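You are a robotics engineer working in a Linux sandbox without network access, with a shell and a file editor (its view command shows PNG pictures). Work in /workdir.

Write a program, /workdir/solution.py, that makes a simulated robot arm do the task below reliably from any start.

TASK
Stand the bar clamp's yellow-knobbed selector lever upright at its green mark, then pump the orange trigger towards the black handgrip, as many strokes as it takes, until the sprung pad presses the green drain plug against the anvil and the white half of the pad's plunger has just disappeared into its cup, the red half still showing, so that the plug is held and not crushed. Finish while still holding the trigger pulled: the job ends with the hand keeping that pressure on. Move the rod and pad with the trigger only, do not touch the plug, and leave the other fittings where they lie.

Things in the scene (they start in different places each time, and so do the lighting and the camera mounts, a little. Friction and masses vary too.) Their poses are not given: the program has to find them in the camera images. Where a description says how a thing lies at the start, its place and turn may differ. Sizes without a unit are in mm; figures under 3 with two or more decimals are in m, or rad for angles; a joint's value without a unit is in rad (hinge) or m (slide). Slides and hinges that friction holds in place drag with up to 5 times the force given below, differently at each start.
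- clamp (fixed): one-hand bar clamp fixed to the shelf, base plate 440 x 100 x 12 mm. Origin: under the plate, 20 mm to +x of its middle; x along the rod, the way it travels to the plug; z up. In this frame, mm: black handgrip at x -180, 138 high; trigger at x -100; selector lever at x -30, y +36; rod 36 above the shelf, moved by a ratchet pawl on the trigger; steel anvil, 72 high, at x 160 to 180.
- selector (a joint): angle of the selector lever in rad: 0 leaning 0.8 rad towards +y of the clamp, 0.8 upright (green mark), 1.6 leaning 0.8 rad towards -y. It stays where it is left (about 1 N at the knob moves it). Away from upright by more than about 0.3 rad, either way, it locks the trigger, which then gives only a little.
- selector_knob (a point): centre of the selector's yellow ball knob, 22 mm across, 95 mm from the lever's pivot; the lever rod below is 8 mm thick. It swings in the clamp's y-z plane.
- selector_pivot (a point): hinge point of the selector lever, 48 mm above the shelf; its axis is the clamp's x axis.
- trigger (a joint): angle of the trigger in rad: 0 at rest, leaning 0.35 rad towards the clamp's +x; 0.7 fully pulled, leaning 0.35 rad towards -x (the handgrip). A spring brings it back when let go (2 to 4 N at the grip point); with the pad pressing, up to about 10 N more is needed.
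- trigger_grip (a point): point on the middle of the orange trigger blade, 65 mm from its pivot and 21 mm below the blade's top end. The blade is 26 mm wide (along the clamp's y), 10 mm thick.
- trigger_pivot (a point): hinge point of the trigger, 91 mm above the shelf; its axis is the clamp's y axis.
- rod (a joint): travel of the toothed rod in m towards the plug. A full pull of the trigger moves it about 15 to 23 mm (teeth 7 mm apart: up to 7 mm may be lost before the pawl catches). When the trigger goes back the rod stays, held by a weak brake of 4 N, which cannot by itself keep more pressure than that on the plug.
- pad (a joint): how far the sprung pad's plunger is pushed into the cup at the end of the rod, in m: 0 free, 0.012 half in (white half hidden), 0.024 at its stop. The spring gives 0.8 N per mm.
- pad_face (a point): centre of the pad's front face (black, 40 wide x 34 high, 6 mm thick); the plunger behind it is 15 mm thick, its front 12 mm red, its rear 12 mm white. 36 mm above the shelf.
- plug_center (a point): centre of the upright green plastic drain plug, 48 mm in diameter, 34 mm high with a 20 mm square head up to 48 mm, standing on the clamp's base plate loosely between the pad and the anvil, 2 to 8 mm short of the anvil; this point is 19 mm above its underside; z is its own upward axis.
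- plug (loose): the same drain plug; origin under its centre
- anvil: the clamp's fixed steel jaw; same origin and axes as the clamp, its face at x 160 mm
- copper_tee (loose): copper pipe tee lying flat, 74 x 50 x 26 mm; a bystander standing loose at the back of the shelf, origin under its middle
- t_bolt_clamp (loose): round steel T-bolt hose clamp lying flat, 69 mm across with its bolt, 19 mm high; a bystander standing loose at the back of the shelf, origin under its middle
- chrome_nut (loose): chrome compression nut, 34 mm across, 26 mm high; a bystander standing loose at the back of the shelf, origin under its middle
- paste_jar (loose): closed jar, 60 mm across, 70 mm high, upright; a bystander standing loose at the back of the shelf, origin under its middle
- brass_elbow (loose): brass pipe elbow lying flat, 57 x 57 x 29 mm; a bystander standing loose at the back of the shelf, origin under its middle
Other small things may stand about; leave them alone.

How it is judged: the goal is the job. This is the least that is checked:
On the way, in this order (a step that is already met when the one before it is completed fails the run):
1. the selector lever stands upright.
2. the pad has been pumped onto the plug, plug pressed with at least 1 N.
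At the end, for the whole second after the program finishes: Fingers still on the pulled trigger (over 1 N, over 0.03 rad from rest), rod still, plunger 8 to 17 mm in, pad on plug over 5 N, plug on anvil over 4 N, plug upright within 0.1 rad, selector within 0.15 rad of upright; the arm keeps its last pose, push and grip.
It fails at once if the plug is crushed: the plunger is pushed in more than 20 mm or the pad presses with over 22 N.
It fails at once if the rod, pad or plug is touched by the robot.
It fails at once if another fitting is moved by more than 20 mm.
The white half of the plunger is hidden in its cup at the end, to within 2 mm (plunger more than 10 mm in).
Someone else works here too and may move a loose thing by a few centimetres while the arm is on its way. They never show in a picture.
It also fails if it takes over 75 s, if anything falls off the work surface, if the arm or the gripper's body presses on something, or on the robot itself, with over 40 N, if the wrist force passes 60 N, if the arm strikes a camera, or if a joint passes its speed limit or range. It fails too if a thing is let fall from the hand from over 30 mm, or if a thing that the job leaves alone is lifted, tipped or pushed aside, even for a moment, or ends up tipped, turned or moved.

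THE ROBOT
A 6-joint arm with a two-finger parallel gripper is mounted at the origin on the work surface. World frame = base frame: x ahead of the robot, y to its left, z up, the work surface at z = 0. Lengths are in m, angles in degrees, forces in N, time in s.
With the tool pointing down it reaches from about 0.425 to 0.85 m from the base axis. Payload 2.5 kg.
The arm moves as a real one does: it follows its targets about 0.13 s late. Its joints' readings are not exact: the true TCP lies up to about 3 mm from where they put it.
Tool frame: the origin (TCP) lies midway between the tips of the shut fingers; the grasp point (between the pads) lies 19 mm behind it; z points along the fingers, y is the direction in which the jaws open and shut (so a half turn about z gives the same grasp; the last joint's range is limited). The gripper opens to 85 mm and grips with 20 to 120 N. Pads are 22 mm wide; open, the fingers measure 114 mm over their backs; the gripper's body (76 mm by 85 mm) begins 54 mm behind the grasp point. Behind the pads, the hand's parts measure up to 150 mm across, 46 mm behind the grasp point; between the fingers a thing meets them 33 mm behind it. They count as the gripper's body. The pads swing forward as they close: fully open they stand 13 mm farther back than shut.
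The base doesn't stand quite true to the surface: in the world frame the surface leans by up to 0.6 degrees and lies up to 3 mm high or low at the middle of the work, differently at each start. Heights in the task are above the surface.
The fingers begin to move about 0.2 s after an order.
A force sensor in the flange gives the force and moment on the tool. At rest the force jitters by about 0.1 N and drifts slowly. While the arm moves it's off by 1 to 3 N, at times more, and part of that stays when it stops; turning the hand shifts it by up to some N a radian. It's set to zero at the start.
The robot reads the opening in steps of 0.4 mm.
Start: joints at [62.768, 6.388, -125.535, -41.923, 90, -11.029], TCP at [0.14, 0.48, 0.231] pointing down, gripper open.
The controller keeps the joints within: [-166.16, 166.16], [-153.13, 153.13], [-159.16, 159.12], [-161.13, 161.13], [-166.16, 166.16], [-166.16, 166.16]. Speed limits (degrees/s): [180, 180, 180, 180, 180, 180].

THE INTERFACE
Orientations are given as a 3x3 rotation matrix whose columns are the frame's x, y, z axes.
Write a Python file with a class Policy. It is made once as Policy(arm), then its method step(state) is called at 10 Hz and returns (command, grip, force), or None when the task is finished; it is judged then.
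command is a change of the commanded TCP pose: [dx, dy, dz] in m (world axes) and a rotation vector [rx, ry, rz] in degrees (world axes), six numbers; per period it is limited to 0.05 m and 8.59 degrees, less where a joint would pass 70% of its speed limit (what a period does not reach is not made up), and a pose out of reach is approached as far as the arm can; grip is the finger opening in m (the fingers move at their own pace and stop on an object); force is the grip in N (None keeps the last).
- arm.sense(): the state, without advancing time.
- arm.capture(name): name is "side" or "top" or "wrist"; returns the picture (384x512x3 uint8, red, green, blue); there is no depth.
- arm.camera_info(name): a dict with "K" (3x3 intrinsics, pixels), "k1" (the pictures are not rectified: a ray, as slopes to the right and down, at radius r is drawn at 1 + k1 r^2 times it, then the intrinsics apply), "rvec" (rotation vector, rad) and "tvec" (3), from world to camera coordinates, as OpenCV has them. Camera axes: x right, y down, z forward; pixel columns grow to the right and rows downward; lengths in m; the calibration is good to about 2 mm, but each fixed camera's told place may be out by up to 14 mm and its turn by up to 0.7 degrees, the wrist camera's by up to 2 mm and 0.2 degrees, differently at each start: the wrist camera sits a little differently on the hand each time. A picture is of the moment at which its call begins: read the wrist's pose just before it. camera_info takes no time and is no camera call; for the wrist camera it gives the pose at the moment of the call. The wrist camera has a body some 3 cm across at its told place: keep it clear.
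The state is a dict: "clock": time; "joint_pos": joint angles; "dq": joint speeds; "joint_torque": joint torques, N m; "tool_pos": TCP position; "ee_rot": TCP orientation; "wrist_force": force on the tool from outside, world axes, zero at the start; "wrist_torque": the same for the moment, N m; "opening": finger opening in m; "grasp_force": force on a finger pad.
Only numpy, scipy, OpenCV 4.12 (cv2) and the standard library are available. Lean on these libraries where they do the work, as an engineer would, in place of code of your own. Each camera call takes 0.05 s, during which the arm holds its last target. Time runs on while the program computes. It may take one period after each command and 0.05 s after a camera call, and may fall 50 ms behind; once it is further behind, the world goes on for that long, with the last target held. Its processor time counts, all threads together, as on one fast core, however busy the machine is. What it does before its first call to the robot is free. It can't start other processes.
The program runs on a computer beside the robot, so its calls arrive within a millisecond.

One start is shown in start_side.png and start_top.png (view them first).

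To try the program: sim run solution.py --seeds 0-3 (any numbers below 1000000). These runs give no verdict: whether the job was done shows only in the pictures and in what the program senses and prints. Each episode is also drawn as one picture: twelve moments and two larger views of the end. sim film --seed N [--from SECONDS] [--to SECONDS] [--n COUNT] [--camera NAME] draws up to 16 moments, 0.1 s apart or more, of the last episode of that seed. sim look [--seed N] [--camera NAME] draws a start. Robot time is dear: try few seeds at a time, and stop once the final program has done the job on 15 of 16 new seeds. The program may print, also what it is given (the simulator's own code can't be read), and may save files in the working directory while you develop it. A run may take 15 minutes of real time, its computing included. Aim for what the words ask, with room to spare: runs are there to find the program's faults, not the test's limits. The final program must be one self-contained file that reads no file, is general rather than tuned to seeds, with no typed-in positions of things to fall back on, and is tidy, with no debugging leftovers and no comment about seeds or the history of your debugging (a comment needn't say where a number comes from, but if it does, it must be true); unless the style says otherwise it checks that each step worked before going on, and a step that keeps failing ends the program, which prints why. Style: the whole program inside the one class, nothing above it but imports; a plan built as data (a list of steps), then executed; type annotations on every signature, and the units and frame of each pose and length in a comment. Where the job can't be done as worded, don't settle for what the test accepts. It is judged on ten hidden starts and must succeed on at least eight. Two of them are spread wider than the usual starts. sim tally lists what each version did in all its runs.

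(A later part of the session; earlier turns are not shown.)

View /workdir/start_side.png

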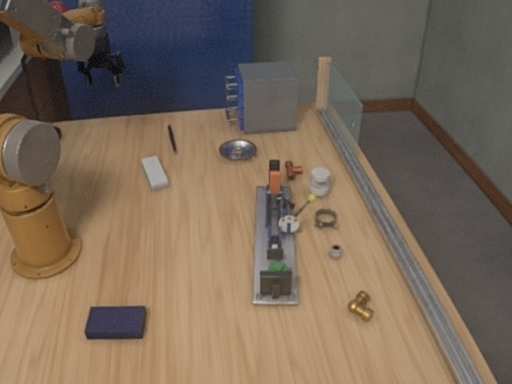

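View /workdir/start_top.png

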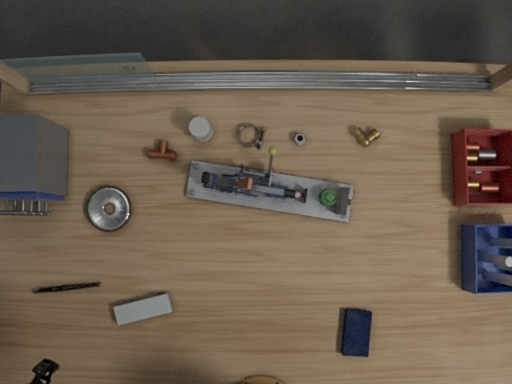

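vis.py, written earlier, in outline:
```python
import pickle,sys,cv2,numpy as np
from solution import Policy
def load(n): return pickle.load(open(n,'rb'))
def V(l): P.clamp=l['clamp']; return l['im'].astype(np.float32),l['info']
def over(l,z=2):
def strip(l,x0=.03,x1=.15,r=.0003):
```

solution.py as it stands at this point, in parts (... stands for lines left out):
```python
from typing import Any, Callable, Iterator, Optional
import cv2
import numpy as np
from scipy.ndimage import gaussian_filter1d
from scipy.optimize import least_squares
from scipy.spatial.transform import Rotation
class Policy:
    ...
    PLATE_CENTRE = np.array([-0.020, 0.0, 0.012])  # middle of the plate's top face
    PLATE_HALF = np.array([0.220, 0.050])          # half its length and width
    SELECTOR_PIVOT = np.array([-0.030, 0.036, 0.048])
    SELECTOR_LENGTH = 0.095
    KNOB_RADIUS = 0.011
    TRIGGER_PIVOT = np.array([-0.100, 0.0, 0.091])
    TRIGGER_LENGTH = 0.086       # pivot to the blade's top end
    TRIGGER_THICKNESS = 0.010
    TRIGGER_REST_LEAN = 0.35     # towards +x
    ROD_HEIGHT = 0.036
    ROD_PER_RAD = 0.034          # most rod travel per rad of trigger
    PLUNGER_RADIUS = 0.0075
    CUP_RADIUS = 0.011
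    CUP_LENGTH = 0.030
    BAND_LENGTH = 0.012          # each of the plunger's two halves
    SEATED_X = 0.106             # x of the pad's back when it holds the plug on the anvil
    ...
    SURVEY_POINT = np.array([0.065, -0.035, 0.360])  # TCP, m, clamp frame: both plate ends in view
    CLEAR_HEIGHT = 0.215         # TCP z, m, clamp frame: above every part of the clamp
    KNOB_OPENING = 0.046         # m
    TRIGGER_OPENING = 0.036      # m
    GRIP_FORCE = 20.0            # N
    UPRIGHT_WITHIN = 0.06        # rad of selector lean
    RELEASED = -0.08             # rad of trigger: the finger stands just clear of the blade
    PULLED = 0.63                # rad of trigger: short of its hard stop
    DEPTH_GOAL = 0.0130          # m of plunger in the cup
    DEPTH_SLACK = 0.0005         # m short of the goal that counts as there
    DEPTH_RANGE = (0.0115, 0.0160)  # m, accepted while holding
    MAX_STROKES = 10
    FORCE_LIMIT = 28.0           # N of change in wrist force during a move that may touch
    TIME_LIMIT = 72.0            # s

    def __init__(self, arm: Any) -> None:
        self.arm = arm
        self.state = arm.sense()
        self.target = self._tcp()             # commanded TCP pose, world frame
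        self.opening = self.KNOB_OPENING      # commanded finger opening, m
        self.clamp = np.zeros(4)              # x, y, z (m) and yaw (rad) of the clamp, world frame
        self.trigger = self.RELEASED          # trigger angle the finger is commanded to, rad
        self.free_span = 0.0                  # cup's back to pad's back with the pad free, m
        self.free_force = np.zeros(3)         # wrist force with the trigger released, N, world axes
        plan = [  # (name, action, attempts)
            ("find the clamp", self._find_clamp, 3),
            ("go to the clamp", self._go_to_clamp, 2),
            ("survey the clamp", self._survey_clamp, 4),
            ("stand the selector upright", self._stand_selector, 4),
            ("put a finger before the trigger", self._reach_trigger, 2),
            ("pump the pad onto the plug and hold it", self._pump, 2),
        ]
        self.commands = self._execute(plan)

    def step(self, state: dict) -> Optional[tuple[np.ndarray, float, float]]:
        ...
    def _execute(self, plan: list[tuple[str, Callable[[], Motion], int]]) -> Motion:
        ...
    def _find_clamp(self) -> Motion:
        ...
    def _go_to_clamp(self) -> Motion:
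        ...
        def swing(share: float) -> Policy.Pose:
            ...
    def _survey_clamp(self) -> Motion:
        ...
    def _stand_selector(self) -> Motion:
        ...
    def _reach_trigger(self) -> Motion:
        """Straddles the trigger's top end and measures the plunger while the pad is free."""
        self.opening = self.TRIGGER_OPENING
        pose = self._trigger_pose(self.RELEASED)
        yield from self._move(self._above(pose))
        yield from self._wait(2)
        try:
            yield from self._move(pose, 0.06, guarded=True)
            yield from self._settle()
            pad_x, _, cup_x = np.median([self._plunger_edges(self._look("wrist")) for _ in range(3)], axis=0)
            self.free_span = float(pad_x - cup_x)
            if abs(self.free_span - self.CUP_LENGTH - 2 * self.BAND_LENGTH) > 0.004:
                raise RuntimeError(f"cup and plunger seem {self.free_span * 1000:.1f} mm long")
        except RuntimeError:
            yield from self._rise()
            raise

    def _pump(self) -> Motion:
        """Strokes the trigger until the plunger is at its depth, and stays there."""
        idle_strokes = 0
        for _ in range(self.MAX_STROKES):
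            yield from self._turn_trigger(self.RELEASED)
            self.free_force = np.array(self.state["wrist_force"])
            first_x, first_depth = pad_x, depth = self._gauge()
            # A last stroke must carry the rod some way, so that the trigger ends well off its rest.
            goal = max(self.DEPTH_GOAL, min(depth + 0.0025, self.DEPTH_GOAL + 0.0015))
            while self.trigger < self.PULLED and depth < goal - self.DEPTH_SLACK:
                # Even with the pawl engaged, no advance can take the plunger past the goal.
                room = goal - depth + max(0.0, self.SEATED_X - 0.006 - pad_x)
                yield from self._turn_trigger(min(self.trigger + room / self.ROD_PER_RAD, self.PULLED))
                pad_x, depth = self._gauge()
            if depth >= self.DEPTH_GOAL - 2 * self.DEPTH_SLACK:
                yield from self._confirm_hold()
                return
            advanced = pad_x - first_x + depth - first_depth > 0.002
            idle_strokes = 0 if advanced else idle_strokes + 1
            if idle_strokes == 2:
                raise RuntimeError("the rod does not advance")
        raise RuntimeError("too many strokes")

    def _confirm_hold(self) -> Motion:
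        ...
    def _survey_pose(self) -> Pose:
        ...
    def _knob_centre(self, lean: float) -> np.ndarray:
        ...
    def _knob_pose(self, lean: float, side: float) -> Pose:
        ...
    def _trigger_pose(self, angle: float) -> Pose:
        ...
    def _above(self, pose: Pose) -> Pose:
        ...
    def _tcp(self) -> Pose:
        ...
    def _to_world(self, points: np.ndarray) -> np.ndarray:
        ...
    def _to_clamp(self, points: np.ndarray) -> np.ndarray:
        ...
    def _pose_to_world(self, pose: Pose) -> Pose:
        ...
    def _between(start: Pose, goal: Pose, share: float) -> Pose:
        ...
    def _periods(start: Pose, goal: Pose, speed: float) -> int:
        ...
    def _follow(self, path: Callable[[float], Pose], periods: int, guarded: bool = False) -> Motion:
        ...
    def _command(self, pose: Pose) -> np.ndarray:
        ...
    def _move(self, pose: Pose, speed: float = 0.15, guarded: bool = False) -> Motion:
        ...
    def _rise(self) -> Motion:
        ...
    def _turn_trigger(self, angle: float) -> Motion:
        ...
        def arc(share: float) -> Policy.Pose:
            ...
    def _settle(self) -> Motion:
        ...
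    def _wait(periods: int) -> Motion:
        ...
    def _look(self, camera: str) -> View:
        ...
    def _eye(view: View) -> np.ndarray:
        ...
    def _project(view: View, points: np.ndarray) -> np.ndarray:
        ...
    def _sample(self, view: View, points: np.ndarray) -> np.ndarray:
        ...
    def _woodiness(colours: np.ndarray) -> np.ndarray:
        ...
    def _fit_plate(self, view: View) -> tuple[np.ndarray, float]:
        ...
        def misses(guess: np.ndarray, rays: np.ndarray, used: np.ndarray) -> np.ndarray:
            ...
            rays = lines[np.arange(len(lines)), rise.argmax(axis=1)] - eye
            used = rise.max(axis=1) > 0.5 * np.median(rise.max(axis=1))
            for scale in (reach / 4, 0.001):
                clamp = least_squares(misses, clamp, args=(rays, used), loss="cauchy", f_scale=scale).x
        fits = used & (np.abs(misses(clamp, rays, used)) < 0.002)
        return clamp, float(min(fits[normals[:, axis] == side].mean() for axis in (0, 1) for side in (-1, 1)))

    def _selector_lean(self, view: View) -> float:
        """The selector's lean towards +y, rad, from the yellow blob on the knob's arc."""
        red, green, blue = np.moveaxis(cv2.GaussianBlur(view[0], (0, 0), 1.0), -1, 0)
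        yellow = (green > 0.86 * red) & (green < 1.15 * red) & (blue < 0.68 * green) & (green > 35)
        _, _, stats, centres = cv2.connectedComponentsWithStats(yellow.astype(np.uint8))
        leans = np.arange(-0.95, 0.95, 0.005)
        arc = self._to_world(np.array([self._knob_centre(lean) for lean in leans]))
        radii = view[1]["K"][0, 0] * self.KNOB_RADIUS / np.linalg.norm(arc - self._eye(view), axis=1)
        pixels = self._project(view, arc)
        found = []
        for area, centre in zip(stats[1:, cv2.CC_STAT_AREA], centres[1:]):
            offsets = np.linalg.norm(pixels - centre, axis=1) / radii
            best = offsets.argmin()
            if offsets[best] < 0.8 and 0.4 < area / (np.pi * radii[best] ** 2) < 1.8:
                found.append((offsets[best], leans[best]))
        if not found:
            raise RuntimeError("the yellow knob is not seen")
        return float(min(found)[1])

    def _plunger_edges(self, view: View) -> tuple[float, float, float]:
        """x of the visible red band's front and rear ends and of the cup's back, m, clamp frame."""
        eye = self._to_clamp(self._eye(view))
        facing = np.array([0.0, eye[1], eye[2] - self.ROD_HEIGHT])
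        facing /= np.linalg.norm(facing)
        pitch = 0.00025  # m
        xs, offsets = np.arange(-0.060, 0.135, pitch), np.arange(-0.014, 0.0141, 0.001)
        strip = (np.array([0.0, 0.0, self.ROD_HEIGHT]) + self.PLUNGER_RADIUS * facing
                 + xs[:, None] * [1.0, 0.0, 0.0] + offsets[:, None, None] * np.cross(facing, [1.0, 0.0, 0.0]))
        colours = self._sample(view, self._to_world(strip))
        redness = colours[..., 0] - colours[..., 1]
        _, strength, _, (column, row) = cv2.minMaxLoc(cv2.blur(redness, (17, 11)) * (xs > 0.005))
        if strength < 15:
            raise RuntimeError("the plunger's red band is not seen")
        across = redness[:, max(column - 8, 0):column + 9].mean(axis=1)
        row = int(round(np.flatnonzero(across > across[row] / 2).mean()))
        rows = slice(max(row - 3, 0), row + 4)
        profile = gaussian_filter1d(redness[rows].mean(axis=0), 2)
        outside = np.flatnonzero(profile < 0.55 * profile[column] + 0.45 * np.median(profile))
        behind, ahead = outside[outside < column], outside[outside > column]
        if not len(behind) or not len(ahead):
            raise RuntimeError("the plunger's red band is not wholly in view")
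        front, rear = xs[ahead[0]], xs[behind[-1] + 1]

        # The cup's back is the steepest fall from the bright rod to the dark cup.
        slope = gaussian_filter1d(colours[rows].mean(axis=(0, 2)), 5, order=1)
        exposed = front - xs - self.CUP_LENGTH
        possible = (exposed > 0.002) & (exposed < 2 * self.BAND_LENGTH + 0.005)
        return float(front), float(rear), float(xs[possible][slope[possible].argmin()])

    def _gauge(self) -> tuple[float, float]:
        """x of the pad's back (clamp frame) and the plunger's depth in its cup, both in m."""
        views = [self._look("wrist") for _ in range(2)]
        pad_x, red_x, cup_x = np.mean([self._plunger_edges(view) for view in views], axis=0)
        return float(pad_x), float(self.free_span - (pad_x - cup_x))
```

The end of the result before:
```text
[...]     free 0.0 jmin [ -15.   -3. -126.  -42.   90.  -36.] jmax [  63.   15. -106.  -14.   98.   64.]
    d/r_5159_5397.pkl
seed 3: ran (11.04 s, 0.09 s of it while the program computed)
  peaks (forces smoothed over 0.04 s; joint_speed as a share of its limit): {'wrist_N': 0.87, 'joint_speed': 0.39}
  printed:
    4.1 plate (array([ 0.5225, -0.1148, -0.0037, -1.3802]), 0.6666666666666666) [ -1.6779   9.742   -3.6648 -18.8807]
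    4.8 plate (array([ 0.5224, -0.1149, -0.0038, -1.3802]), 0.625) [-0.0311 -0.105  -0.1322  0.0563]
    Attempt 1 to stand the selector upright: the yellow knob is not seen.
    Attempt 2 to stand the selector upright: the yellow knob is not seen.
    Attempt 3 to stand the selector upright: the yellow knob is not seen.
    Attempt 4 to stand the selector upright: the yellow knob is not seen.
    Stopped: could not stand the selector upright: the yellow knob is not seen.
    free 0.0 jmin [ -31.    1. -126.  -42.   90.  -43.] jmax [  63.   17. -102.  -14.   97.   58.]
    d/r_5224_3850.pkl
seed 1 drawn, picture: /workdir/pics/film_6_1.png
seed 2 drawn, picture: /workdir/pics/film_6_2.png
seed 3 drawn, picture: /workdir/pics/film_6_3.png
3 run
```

```bash
cd /workdir; python3 - <<'E'
from vis import *
I=[]
for n in ['d/r_5159_5397.pkl','d/r_5224_3850.pkl','d/r_6061_4406.pkl']:
    L,T=load(n); S=[l for l in L if l.get('k')=='sel']; I+=[over(L[2],1.5),over(S[0],1.5)]
    v=V(S[0]); A=P._to_world(np.array([[P._knob_centre(t) for t in np.arange(.2,.95,.05)]])); print(P._sample(v,A)[0].round().T)
cv2.imwrite('m.png',grid(I,2))
cv2.imwrite('n.png',grid([strip(l) for l in L if 'g' in l],4))
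E
```

View /workdir/m.png

View /workdir/n.png

```text
[[175. 183. 174. 180. 128. 150. 164. 167. 164. 155. 178. 175. 180. 181.
  177.]
 [137. 146. 135. 144. 102. 124. 138. 140. 137. 127. 141. 137. 143. 144.
  139.]
 [104. 113. 102. 112.  46.  60.  74.  72.  65.  67. 106. 105. 111. 112.
  107.]]
[[176. 190. 179. 189. 200. 122. 154. 171. 180. 184. 174. 183. 176. 159.
  151.]
 [142. 157. 144. 155. 170.  95. 124. 141. 149. 152. 143. 152. 145. 130.
  125.]
 [111. 127. 115. 126. 141.  46.  62.  78.  82.  81.  72. 111. 117. 104.
  100.]]
[[130. 147. 136. 153. 164. 168. 173. 162. 172. 192. 199. 194. 187. 176.
  161.]
 [102. 119. 105. 121. 132. 136. 142. 140. 166. 177. 184. 179. 172. 161.
  147.]
 [ 76.  92.  77.  92. 102. 105. 110. 117. 139.  93. 102. 101.  92.  83.
   73.]]
```

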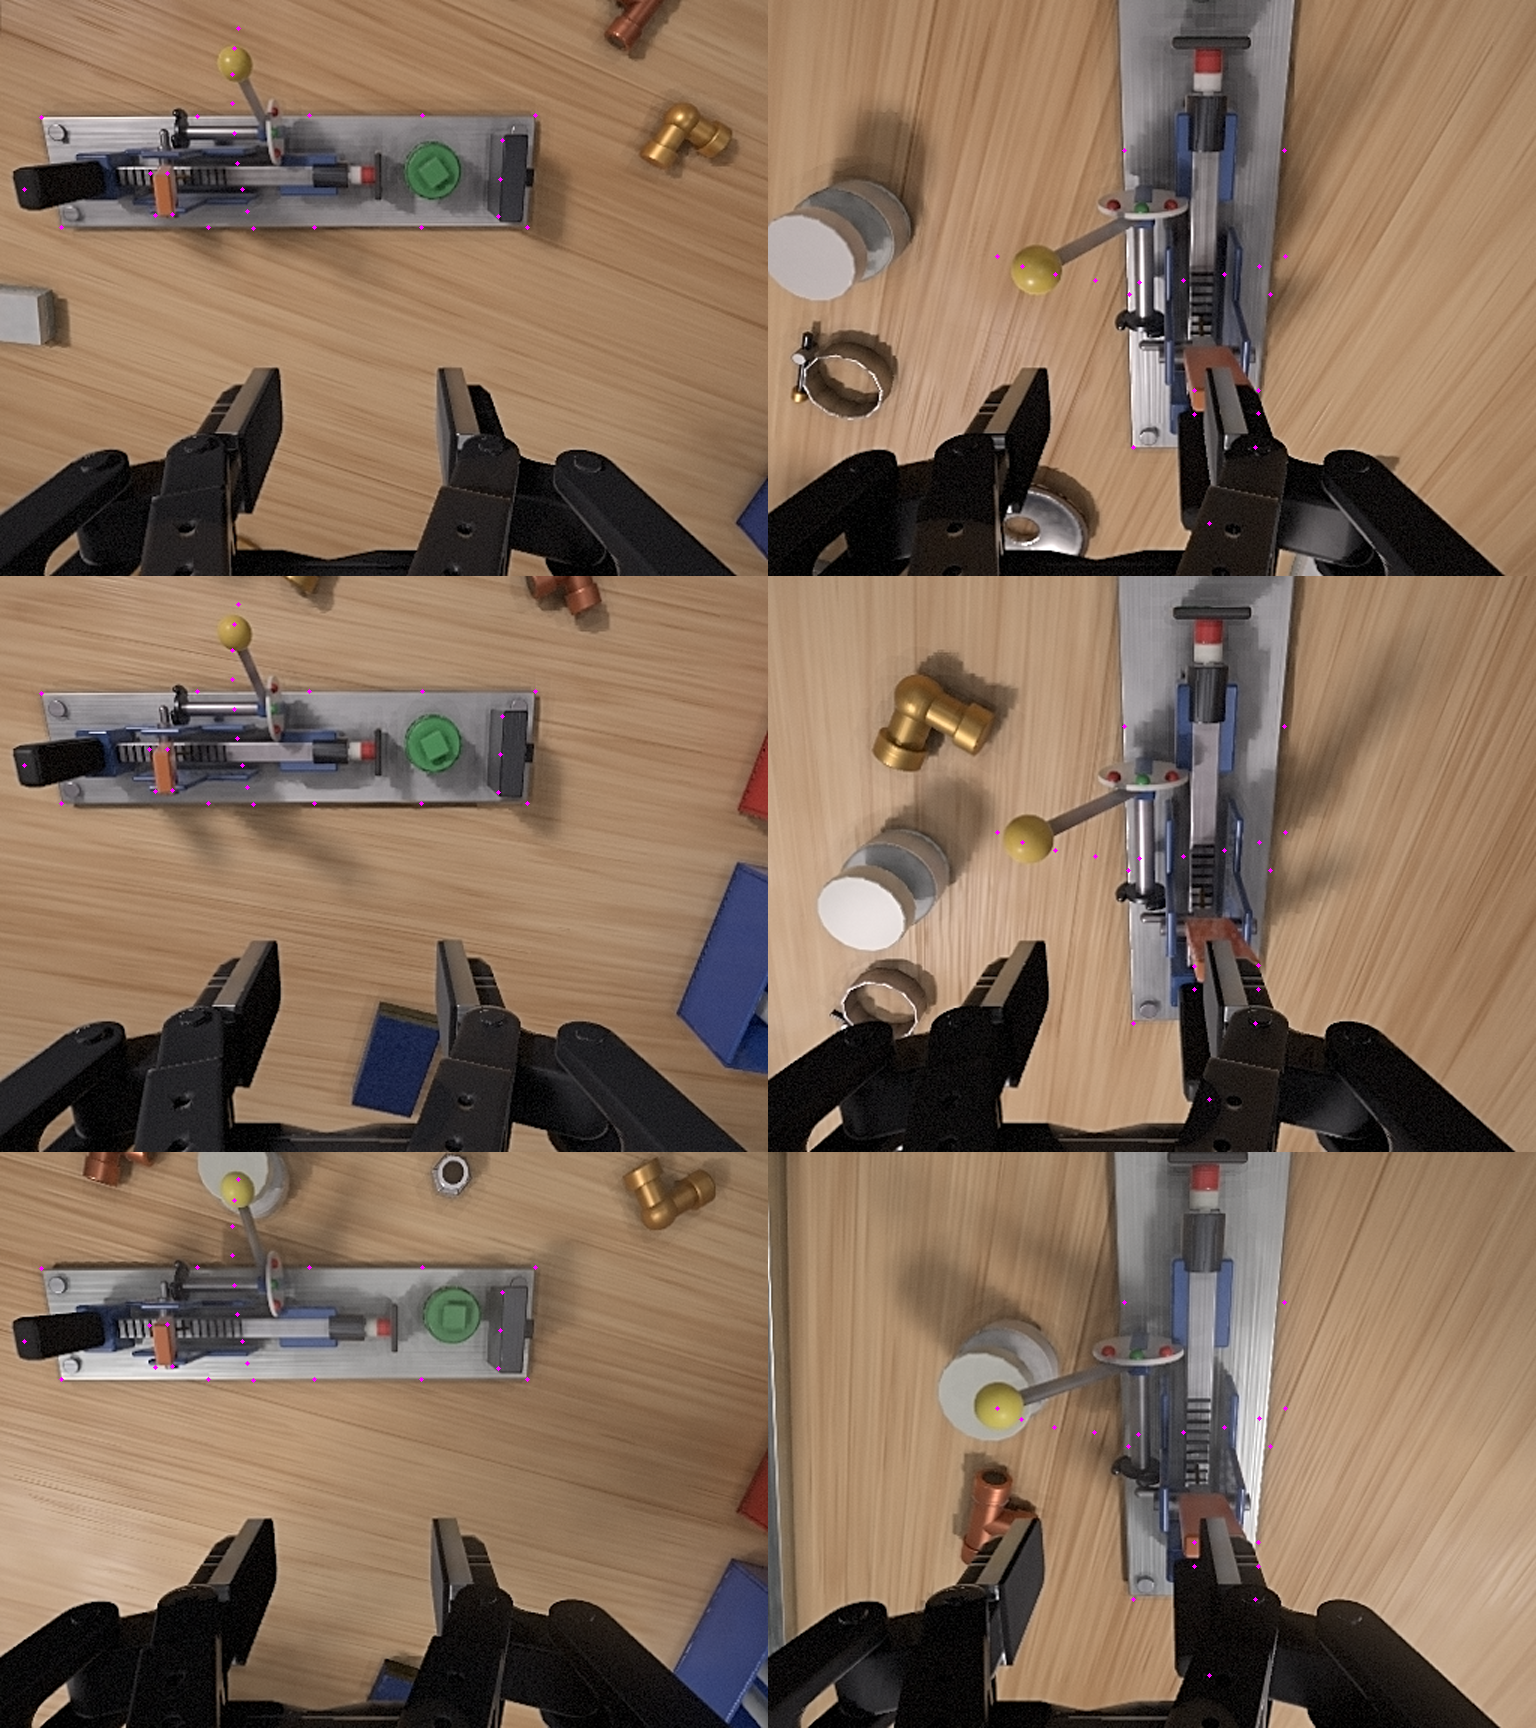

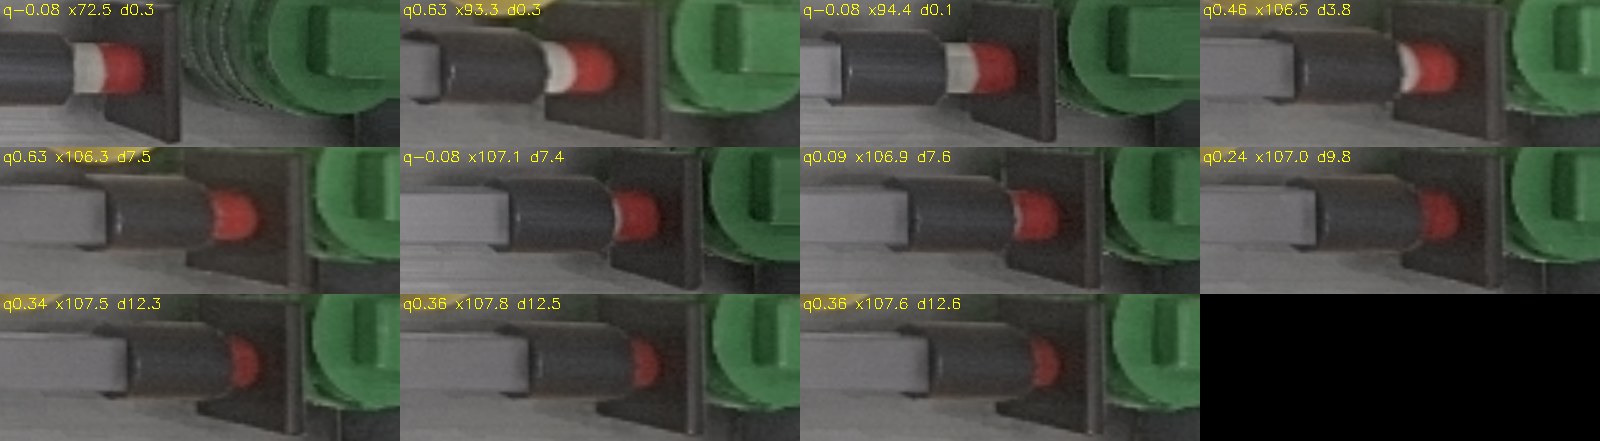

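```bash
cd /workdir; cat > ed.py <<'E'
class Ed:
    def __init__(s): s.s=open('solution.py').read()
    def rep(s,a,b):
        assert s.s.count(a)==1,a
        s.s=s.s.replace(a,b)
    def between(s,a,b,new):
        i=s.s.index(a); j=s.s.index(b,i) if b else len(s.s)
        s.s=s.s[:i]+new+s.s[j:]
    def save(s): open('solution.py','w').write(s.s)
E
python3 - <<'E'
from ed import Ed
e=Ed()
e.between('    def _selector_lean','    def _plunger_edges','''    def _selector_lean(self, view: View) -> float:
        """The selector's lean towards +y, rad: where on its arc the knob's yellow is densest.

        Colours are judged against the wood that fills most of the picture, whatever the light.
        """
        red, green, blue = np.moveaxis(np.log(cv2.GaussianBlur(view[0], (0, 0), 1.0) + 5), -1, 0)
        warmth, richness = red - green, green - blue
        wood = (richness > 0.1) & (green > np.log(60))
        warmth, richness = warmth - np.median(warmth[wood]), richness - np.median(richness[wood])
        yellow = ((richness > 0.17) & (warmth > -0.30) & (warmth < 0.03)).astype(np.float32)
        leans = np.arange(-0.90, 0.90, 0.005)
        arc = self._to_world(np.array([self._knob_centre(lean) for lean in leans]))
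        radius = view[1]["K"][0, 0] * self.KNOB_RADIUS / np.linalg.norm(arc - self._eye(view), axis=1).mean()
        density = self._sample((cv2.GaussianBlur(yellow, (0, 0), 0.7 * radius), view[1]), arc[None])[0]
        if density.max() < 0.25:
            raise RuntimeError("the yellow knob is not seen")
        return float(leans[density.argmax()])

''')
e.rep('''        self.free_force = np''','''        self.free_band = 0.0                  # length the whole red band seems to have, m
        self.free_force = np''')
e.rep('''            pad_x, _, cup_x = np.median([self._plunger_edges(self._look("wrist")) for _ in range(3)], axis=0)
            self.free_span = float(pad_x - cup_x)
''','''            pad_x, red_x, cup_x = np.median([self._plunger_edges(self._look("wrist")) for _ in range(3)], axis=0)
            self.free_span, self.free_band = float(pad_x - cup_x), float(pad_x - red_x)
''')
e.rep('''room = goal - depth + max''','''room = min(goal - depth, self.MAX_SQUEEZE) + max''')
e.rep('''    MAX_STROKES = 10
''','''    MAX_SQUEEZE = 0.0065         # m the plunger may go in between two looks
    MAX_STROKES = 10
''')
e.rep('''        """x of the pad's back (clamp frame) and the plunger's depth in its cup, both in m."""''','''        """x of the pad's back (clamp frame) and the plunger's depth in its cup, both in m.

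        The depth is how much nearer the cup has come to the pad. Once the cup's rim clearly hides
        some of the red band, the band gives a second reading, and the deeper of the two is taken.
        """''')
e.rep('''        return float(pad_x), float(self.free_span - (pad_x - cup_x))
''','''        depth = self.free_span - (pad_x - cup_x)
        hidden = self.free_band - (pad_x - red_x)
        if hidden > 0.003:
            eye = self._to_clamp(self._eye(views[0]))
            slant = (red_x - eye[0]) / np.hypot(eye[1], eye[2] - self.ROD_HEIGHT)
            depth = max(depth, self.BAND_LENGTH + hidden - (self.CUP_RADIUS - self.PLUNGER_RADIUS) * slant)
        return float(pad_x), float(depth)
''')
e.save()
E
cat > k.py <<'E'
from vis import *
import glob
for n in sorted(glob.glob('d/r_*')):
    L,T=load(n); print(n,[round(P._selector_lean(V(l)),3) for l in L if l.get('k')=='sel'])
E
python3 k.py; cat solution.py tail.py > dev.py; sim run dev.py --seeds 2-6
```

```text
seed 2: ran (10.63 s, 0.08 s of it while the program computed)
  peaks (forces smoothed over 0.04 s; joint_speed as a share of its limit): {'wrist_N': 0.94, 'joint_speed': 0.39}
  printed:
    3.7 plate (array([ 0.5158,  0.0397, -0.0023, -1.1994]), 0.5833333333333334) [-11.354   -1.6636  -2.3181   4.8699]
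    4.4 plate (array([ 0.5159,  0.0398, -0.002 , -1.2   ]), 0.6666666666666666) [ 0.1273  0.1096  0.2847 -0.5692]
    Attempt 1 to stand the selector upright: the yellow knob is not seen.
    Attempt 2 to stand the selector upright: the yellow knob is not seen.
    Attempt 3 to stand the selector upright: the yellow knob is not seen.
    Attempt 4 to stand the selector upright: the yellow knob is not seen.
    Stopped: could not stand the selector upright: the yellow knob is not seen.
    free 0.0 jmin [ -15.   -3. -126.  -42.   90.  -36.] jmax [  63.   15. -106.  -14.   98.   64.]
    d/r_5159_5397.pkl
seed 3: ran (11.04 s, 0.09 s of it while the program computed)
  peaks (forces smoothed over 0.04 s; joint_speed as a share of its limit): {'wrist_N': 0.87, 'joint_speed': 0.39}
  printed:
    4.1 plate (array([ 0.5225, -0.1148, -0.0037, -1.3802]), 0.6666666666666666) [ -1.6779   9.742   -3.6648 -18.8807]
    4.8 plate (array([ 0.5224, -0.1149, -0.0038, -1.3802]), 0.625) [-0.0311 -0.105  -0.1322  0.0563]
    Attempt 1 to stand the selector upright: the yellow knob is not seen.
    Attempt 2 to stand the selector upright: the yellow knob is not seen.
    Attempt 3 to stand the selector upright: the yellow knob is not seen.
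    Attempt 4 to stand the selector upright: the yellow knob is not seen.
    Stopped: could not stand the selector upright: the yellow knob is not seen.
    free 0.0 jmin [ -31.    1. -126.  -42.   90.  -43.] jmax [  63.   17. -102.  -14.   97.   58.]
    d/r_5224_3850.pkl
seed 4: ran (10.84 s, 0.09 s of it while the program computed)
  peaks (forces smoothed over 0.04 s; joint_speed as a share of its limit): {'wrist_N': 0.89, 'joint_speed': 0.38}
  printed:
    3.9 plate (array([ 0.5307, -0.0744, -0.0007, -1.7463]), 0.6666666666666666) [ 9.8881 -4.8809 -0.7352 33.9205]
    4.6 plate (array([ 0.5304, -0.0745, -0.0006, -1.7469]), 0.7083333333333334) [-0.3283 -0.0613  0.0901 -0.5804]
    Attempt 1 to stand the selector upright: the yellow knob is not seen.
    Attempt 2 to stand the selector upright: the yellow knob is not seen.
    Attempt 3 to stand the selector upright: the yellow knob is not seen.
    Attempt 4 to stand the selector upright: the yellow knob is not seen.
    Stopped: could not stand the selector upright: the yellow knob is not seen.
    free 0.0 jmin [ -26.   -7. -126.  -42.   90.  -16.] jmax [  63.   18. -109.  -14.   98.   82.]
    d/r_5304_4254.pkl
seed 5: ran (10.74 s, 0.09 s of it while the program computed)
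  peaks (forces smoothed over 0.04 s; joint_speed as a share of its limit): {'wrist_N': 0.89, 'joint_speed': 0.39}
  printed:
    3.8 plate (array([ 0.4825, -0.0497, -0.0029, -1.6726]), 0.6666666666666666) [ 4.6084  0.1984 -2.8771  2.9131]
    4.5 plate (array([ 0.4826, -0.0498, -0.0027, -1.6714]), 0.6666666666666666) [ 0.0511 -0.0934  0.1326  1.2188]
    Attempt 1 to stand the selector upright: the yellow knob is not seen.
    Attempt 2 to stand the selector upright: the yellow knob is not seen.
    Attempt 3 to stand the selector upright: the yellow knob is not seen.
    Attempt 4 to stand the selector upright: the yellow knob is not seen.
    Stopped: could not stand the selector upright: the yellow knob is not seen.
    free 0.0 jmin [ -27.  -14. -126.  -43.   90.  -21.] jmax [  63.   12. -116.  -13.   98.   79.]
    d/r_4825_4502.pkl
seed 6: ran (34.48 s, 0.08 s of it while the program computed)
  peaks (forces smoothed over 0.04 s; joint_speed as a share of its limit): {'wrist_N': 13.75, 'joint_speed': 0.39}
  printed:
    3.9 plate (array([ 0.4739, -0.0787,  0.0029, -1.4146]), 0.6666666666666666) [ 0.8124  6.0042  2.8829 -0.8849]
    4.6 plate (array([ 0.4739, -0.0788,  0.0033, -1.4148]), 0.7083333333333334) [-0.0539 -0.0901  0.395  -0.1757]
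    7.1 lean 0.600
    12.7 lean 0.000
    17.4 q -0.08 x 59.8 d 0.0 F 0.0 | 19.6 q 0.63 x 79.0 d 0.3 F 10.0
    21.1 q -0.08 x 80.0 d 0.3 F 0.0 | 23.3 q 0.63 x 92.8 d 0.5 F 10.4
    24.8 q -0.08 x 94.0 d 0.1 F 0.0 | 26.6 q 0.48 x 103.0 d 0.5 F 8.5 | 27.4 q 0.63 x 106.5 d 0.5 F 10.0
    28.9 q -0.08 x 107.5 d 0.5 F 0.0 | 30.3 q 0.29 x 107.3 d 4.0 F 9.5 | 31.4 q 0.55 x 107.3 d 11.3 F 10.7 | 32.0 q 0.60 x 107.5 d 12.0 F 10.8 | 32.5 q 0.63 x 107.8 d 12.5 F 13.4
    33.1 q 0.63 x 107.8 d 12.5 F 13.5
    Holding: plunger 12.5 mm in, trigger at 0.63 rad, pull 13.5 N.
    free 0.05275000000000005 jmin [ -31.  -10. -151. -113.   72.  -40.] jmax [  63.   35. -103.  -13.   98.   66.]
    d/r_4738_4211.pkl
seed 2 drawn, picture: /workdir/pics/film_11_2.png
seed 3 drawn, picture: /workdir/pics/film_11_3.png
seed 4 drawn, picture: /workdir/pics/film_11_4.png
seed 5 drawn, picture: /workdir/pics/film_11_5.png
seed 6 drawn, picture: /workdir/pics/film_11_6.png
5 run
Traceback (most recent call last):
  File "<stdin>", line 22, in <module>
  File "/workdir/ed.py", line 4, in rep
    assert s.s.count(a)==1,a
           ^^^^^^^^^^^^^^^
AssertionError:         self.free_force = np
Traceback (most recent call last):
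  File "/workdir/k.py", line 4, in <module>
    L,T=load(n); print(n,[round(P._selector_lean(V(l)),3) for l in L if l.get('k')=='sel'])
                                ~~~~~~~~~~~~~~~~^^^^^^
  File "/workdir/solution.py", line 440, in _selector_lean
    raise RuntimeError("the yellow knob is not seen")
RuntimeError: the yellow knob is not seen
```

```bash
cd /workdir; python3 - <<'E' && python3 k.py
from ed import Ed
e=Ed()
e.between('    def _selector_lean','    def _plunger_edges','''    def _selector_lean(self, view: View) -> float:
        """The selector's lean towards +y, rad: where on its arc the knob's yellow is densest.

        Colours are judged against the wood that fills most of the picture, whatever the light.
        """
        red, green, blue = np.moveaxis(np.log(cv2.GaussianBlur(view[0], (0, 0), 1.0) + 5), -1, 0)
        warmth, richness = red - green, green - blue
        wood = (richness > 0.1) & (green > np.log(60))
        warmth, richness = warmth - np.median(warmth[wood]), richness - np.median(richness[wood])
        yellow = ((richness > 0.17) & (warmth > -0.30) & (warmth < 0.03)).astype(np.float32)
        leans = np.arange(-0.90, 0.90, 0.005)
        arc = self._to_world(np.array([self._knob_centre(lean) for lean in leans]))
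        radius = view[1]["K"][0, 0] * self.KNOB_RADIUS / np.linalg.norm(arc - self._eye(view), axis=1).mean()
        density = self._sample((cv2.GaussianBlur(yellow, (0, 0), 0.7 * radius), view[1]), arc[None])[0]
        if density.max() < 0.25:
            raise RuntimeError("the yellow knob is not seen")
        return float(leans[density.argmax()])

''')
e.rep('''        self.free_force = np.zeros''','''        self.free_band = 0.0                  # length the whole red band seems to have, m
        self.free_force = np.zeros''')
e.rep('''            pad_x, _, cup_x = np.median([self._plunger_edges(self._look("wrist")) for _ in range(3)], axis=0)
            self.free_span = float(pad_x - cup_x)
''','''            pad_x, red_x, cup_x = np.median([self._plunger_edges(self._look("wrist")) for _ in range(3)], axis=0)
            self.free_span, self.free_band = float(pad_x - cup_x), float(pad_x - red_x)
''')
e.rep('''room = goal - depth + max''','''room = min(goal - depth, self.MAX_SQUEEZE) + max''')
e.rep('''    MAX_STROKES = 10
''','''    MAX_SQUEEZE = 0.0065         # m the plunger may go in between two looks
    MAX_STROKES = 10
''')
e.rep('''        """x of the pad's back (clamp frame) and the plunger's depth in its cup, both in m."""''','''        """x of the pad's back (clamp frame) and the plunger's depth in its cup, both in m.

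        The depth is how much nearer the cup has come to the pad. Once the cup's rim clearly hides
        some of the red band, the band gives a second reading, and the deeper of the two is taken.
        """''')
e.rep('''        return float(pad_x), float(self.free_span - (pad_x - cup_x))
''','''        depth = self.free_span - (pad_x - cup_x)
        hidden = self.free_band - (pad_x - red_x)
        if hidden > 0.003:
            eye = self._to_clamp(self._eye(views[0]))
            slant = (red_x - eye[0]) / np.hypot(eye[1], eye[2] - self.ROD_HEIGHT)
            depth = max(depth, self.BAND_LENGTH + hidden - (self.CUP_RADIUS - self.PLUNGER_RADIUS) * slant)
        return float(pad_x), float(depth)
''')
e.save()
E
cat > kin.py <<'E'
from vis import *
import glob
from scipy.optimize import least_squares
from scipy.spatial.transform import Rotation as Ro
def fk(q,p):
    a=np.radians(q); Z=lambda t:Ro.from_euler('z',t);Y=lambda t:Ro.from_euler('y',t);X=lambda t:Ro.from_euler('x',t)
    R1=Z(a[...,0]);R2=R1*Y(a[...,1]);R3=R2*Y(-a[...,2]);R4=R3*Y(a[...,3]);R5=R4*Z(-(a[...,4]-np.pi/2)*SG)
    pos=R1.apply([0,p[0],p[1]])+R2.apply([0,0,p[2]])+R3.apply([0,0,p[3]])+R4.apply([0,0,p[4]])+R5.apply([p[5],0,0])
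    return pos,R5.apply([1,0,0])
T=np.vstack([load(n)[1] for n in glob.glob('d/r_*')])[::3]
best=None
for SG in (1,-1):
    r=least_squares(lambda p:(fk(T[:,10:16],p)[0]-T[:,1:4]).ravel(),[.1,.2,.4,.4,.1,.3]); print(SG,r.x,np.abs(r.fun).max())
    if best is None or r.cost<best[0]: best=(r.cost,SG,r.x)
_,SG,p=best
def ik(pose):
    pos,R=P._pose_to_world(pose); z=R.apply([0,0,1])
    r=least_squares(lambda q:np.r_[fk(q,p)[0]-pos,fk(q,p)[1]-z],[0,20,-110,-40,90],x_scale=50); return r.x.round(),round(np.abs(r.fun).max(),4)
if __name__=='__main__':
  for x in (.43,.45,.47,.62,.65,.68):
    for y,yaw in ((-.1,-1.57),(-.1,-1.1),(-.1,-2.0),(.1,-1.57),(.1,-2.)):
        P.clamp=np.array([x,y,0,yaw]); print(x,y,yaw,*(ik(P._trigger_pose(-.08)),ik(P._trigger_pose(.63)),ik(P._survey_pose())) if x<.5 else (ik(P._knob_pose(.9,1)),ik(P._above(P._knob_pose(.9,1))),ik(P._survey_pose())))
E
python3 kin.py
```

View /workdir/pics/film_11_6.png

```text
d/r_4738_4211.pkl [0.61, 0.015]
d/r_4825_4502.pkl [0.82, 0.815, 0.815, 0.815]
d/r_5159_5397.pkl [0.505, 0.505, 0.505, 0.505]
d/r_5224_3850.pkl [0.585, 0.585, 0.585, 0.585]
d/r_5304_4254.pkl [0.545, 0.545, 0.545, 0.545]
d/r_6061_4406.pkl [0.8, 0.045]
d/r_6088_4368.pkl [0.67, 0.04]
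1 [0.09328102 0.06397717 0.38710189 0.2605869  0.25486874 0.0379764 ] 0.0788480860044816
-1 [0.09566 0.3138  0.35404 0.30158 0.22698 0.23284] 9.115930232894698e-11
0.43 -0.1 -1.57 (array([ -15.,   34., -156., -116.,   89.]), np.float64(0.0)) (array([   2.,   34., -154., -113.,   71.]), np.float64(0.0)) (array([ -36.,  -17., -119.,  -11.,   90.]), np.float64(0.0))
0.43 -0.1 -1.1 (array([ -23.,   35., -164., -123.,   98.]), np.float64(0.0)) (array([  -8.,   76., -170., -179.,   83.]), np.float64(0.0)) (array([ -34.,  -11., -114.,  -13.,   90.]), np.float64(0.0))
0.43 -0.1 -2.0 (array([ -12.,   30., -148., -101.,   82.]), np.float64(0.0)) (array([   2.,   25., -137.,  -78.,   66.]), np.float64(0.0)) (array([ -35.,  -23., -122.,   -9.,   90.]), np.float64(0.0))
0.43 0.1 -1.57 (array([  15.,   30., -147., -100.,   81.]), np.float64(0.0)) (array([  28.,   25., -136.,  -76.,   66.]), np.float64(0.0)) (array([  -9.,  -23., -122.,   -9.,   90.]), np.float64(0.0))
0.43 0.1 -2.0 (array([  15.,   27., -139.,  -84.,   77.]), np.float64(0.0)) (array([  24.,   26., -120.,  -51.,   66.]), np.float64(0.0)) (array([  -6.,  -28., -124.,   -7.,   90.]), np.float64(0.0))
0.45 -0.1 -1.57 (array([ -15.,   33., -152., -111.,   89.]), np.float64(0.0)) (array([   2.,   34., -150., -109.,   71.]), np.float64(0.0)) (array([ -34.,  -14., -116.,  -12.,   90.]), np.float64(0.0))
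0.45 -0.1 -1.1 (array([ -22.,   33., -160., -116.,   98.]), np.float64(0.0)) (array([  -7.,  162., -194., -290.,   83.]), np.float64(0.0)) (array([ -33.,   -8., -112.,  -14.,   90.]), np.float64(0.0))
0.45 -0.1 -2.0 (array([ -11.,   30., -144.,  -98.,   82.]), np.float64(0.0)) (array([   2.,   27., -133.,  -76.,   66.]), np.float64(0.0)) (array([ -34.,  -19., -120.,  -10.,   90.]), np.float64(0.0))
0.45 0.1 -1.57 (array([  14.,   30., -144.,  -97.,   81.]), np.float64(0.0)) (array([  27.,   27., -133.,  -75.,   66.]), np.float64(0.0)) (array([  -8.,  -19., -120.,  -10.,   90.]), np.float64(0.0))
0.45 0.1 -2.0 (array([  14.,   28., -135.,  -82.,   77.]), np.float64(0.0)) (array([  23.,   28., -116.,  -50.,   66.]), np.float64(0.0)) (array([  -6.,  -24., -122.,   -9.,   90.]), np.float64(0.0))
0.47 -0.1 -1.57 (array([ -14.,   33., -148., -107.,   89.]), np.float64(0.0)) (array([   1.,   33., -146., -105.,   71.]), np.float64(0.0)) (array([ -33.,  -11., -114.,  -13.,   90.]), np.float64(0.0))
0.47 -0.1 -1.1 (array([ -21.,   31., -156., -111.,   97.]), np.float64(0.0)) (array([  -7.,   54., -162., -149.,   83.]), np.float64(0.0)) (array([ -31.,   -5., -109.,  -14.,   90.]), np.float64(0.0))
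0.47 -0.1 -2.0 (array([ -11.,   31., -140.,  -94.,   81.]), np.float64(0.0)) (array([   2.,   28., -129.,  -73.,   66.]), np.float64(0.0)) (array([ -32.,  -16., -118.,  -12.,   90.]), np.float64(0.0))
0.47 0.1 -1.57 (array([  13.,   31., -140.,  -95.,   82.]), np.float64(0.0)) (array([  26.,   28., -130.,  -74.,   66.]), np.float64(0.0)) (array([  -8.,  -16., -118.,  -12.,   90.]), np.float64(0.0))
0.47 0.1 -2.0 (array([  14.,   29., -131.,  -79.,   77.]), np.float64(0.0)) (array([  22.,   30., -113.,  -49.,   66.]), np.float64(0.0)) (array([  -6.,  -20., -120.,  -10.,   90.]), np.float64(0.0))
0.62 -0.1 -1.57 (array([-15.,  54., -66., -16.,  95.]), np.float64(0.0)) (array([-15.,  45., -57.,   2.,  95.]), np.float64(0.0)) (array([-25.,  13., -90., -13.,  90.]), np.float64(0.0))
0.62 -0.1 -1.1 (array([-10.,  51., -72., -18.,  89.]), np.float64(0.0)) (array([-10.,  42., -63.,   0.,  89.]), np.float64(0.0)) (array([-24.,  18., -82., -11.,  90.]), np.float64(0.0))
0.62 -0.1 -2.0 (array([-19.,  54., -68., -20., 100.]), np.float64(0.0)) (array([-19.,  45., -60.,  -3., 100.]), np.float64(0.0)) (array([-24.,   8., -95., -14.,  90.]), np.float64(0.0))
0.62 0.1 -1.57 (array([  0.,  54., -67., -18.,  99.]), np.float64(0.0)) (array([  0.,  45., -59.,  -1.,  99.]), np.float64(0.0)) (array([ -6.,   9., -94., -13.,  90.]), np.float64(0.0))
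0.62 0.1 -2.0 (array([ -4.,  52., -74., -27., 102.]), np.float64(0.0)) (array([ -4.,  42., -67., -10., 102.]), np.float64(0.0)) (array([ -4.,   6., -98., -14.,  90.]), np.float64(0.0))
0.65 -0.1 -1.57 (array([-14.,  59., -56., -10.,  95.]), np.float64(0.0)) (array([-14.,  52., -46.,   7.,  95.]), np.float64(0.0)) (array([-24.,  18., -84., -11.,  90.]), np.float64(0.0))
0.65 -0.1 -1.1 (array([-10.,  55., -63., -13.,  89.]), np.float64(0.0)) (array([-10.,  47., -53.,   5.,  89.]), np.float64(0.0)) (array([-23.,  23., -76.,  -9.,  90.]), np.float64(0.0))
0.65 -0.1 -2.0 (array([-19.,  59., -59., -15., 100.]), np.float64(0.0)) (array([-19.,  51., -49.,   2., 100.]), np.float64(0.0)) (array([-23.,  13., -90., -13.,  90.]), np.float64(0.0))
0.65 0.1 -1.57 (array([  0.,  59., -57., -13.,  99.]), np.float64(0.0)) (array([  0.,  51., -47.,   4.,  99.]), np.float64(0.0)) (array([ -6.,  14., -88., -12.,  90.]), np.float64(0.0))
0.65 0.1 -2.0 (array([ -4.,  57., -65., -23., 103.]), np.float64(0.0)) (array([ -4.,  48., -57.,  -6., 103.]), np.float64(0.0)) (array([ -4.,  11., -93., -13.,  90.]), np.float64(0.0))
0.68 -0.1 -1.57 (array([-14.,  65., -44.,  -4.,  95.]), np.float64(0.0)) (array([-14.,  59., -30.,  15.,  95.]), np.float64(0.0)) (array([-23.,  22., -77.,  -9.,  90.]), np.float64(0.0))
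0.68 -0.1 -1.1 (array([ -9.,  60., -52.,  -7.,  89.]), np.float64(0.0)) (array([ -9.,  54., -40.,  11.,  89.]), np.float64(0.0)) (array([-22.,  28., -68.,  -6.,  90.]), np.float64(0.0))
0.68 -0.1 -2.0 (array([-18.,  64., -47.,  -9., 100.]), np.float64(0.0)) (array([-18.,  58., -36.,   8., 100.]), np.float64(0.0)) (array([-22.,  18., -83., -11.,  90.]), np.float64(0.0))
0.68 0.1 -1.57 (array([  0.,  65., -45.,  -7.,  99.]), np.float64(0.0)) (array([  0.,  59., -32.,  12.,  99.]), np.float64(0.0)) (array([ -5.,  19., -82., -11.,  90.]), np.float64(0.0))
0.68 0.1 -2.0 (array([ -4.,  62., -54., -17., 103.]), np.float64(0.0)) (array([ -4.,  54., -46.,  -0., 103.]), np.float64(0.0)) (array([ -4.,  15., -86., -12.,  90.]), np.float64(0.0))
```

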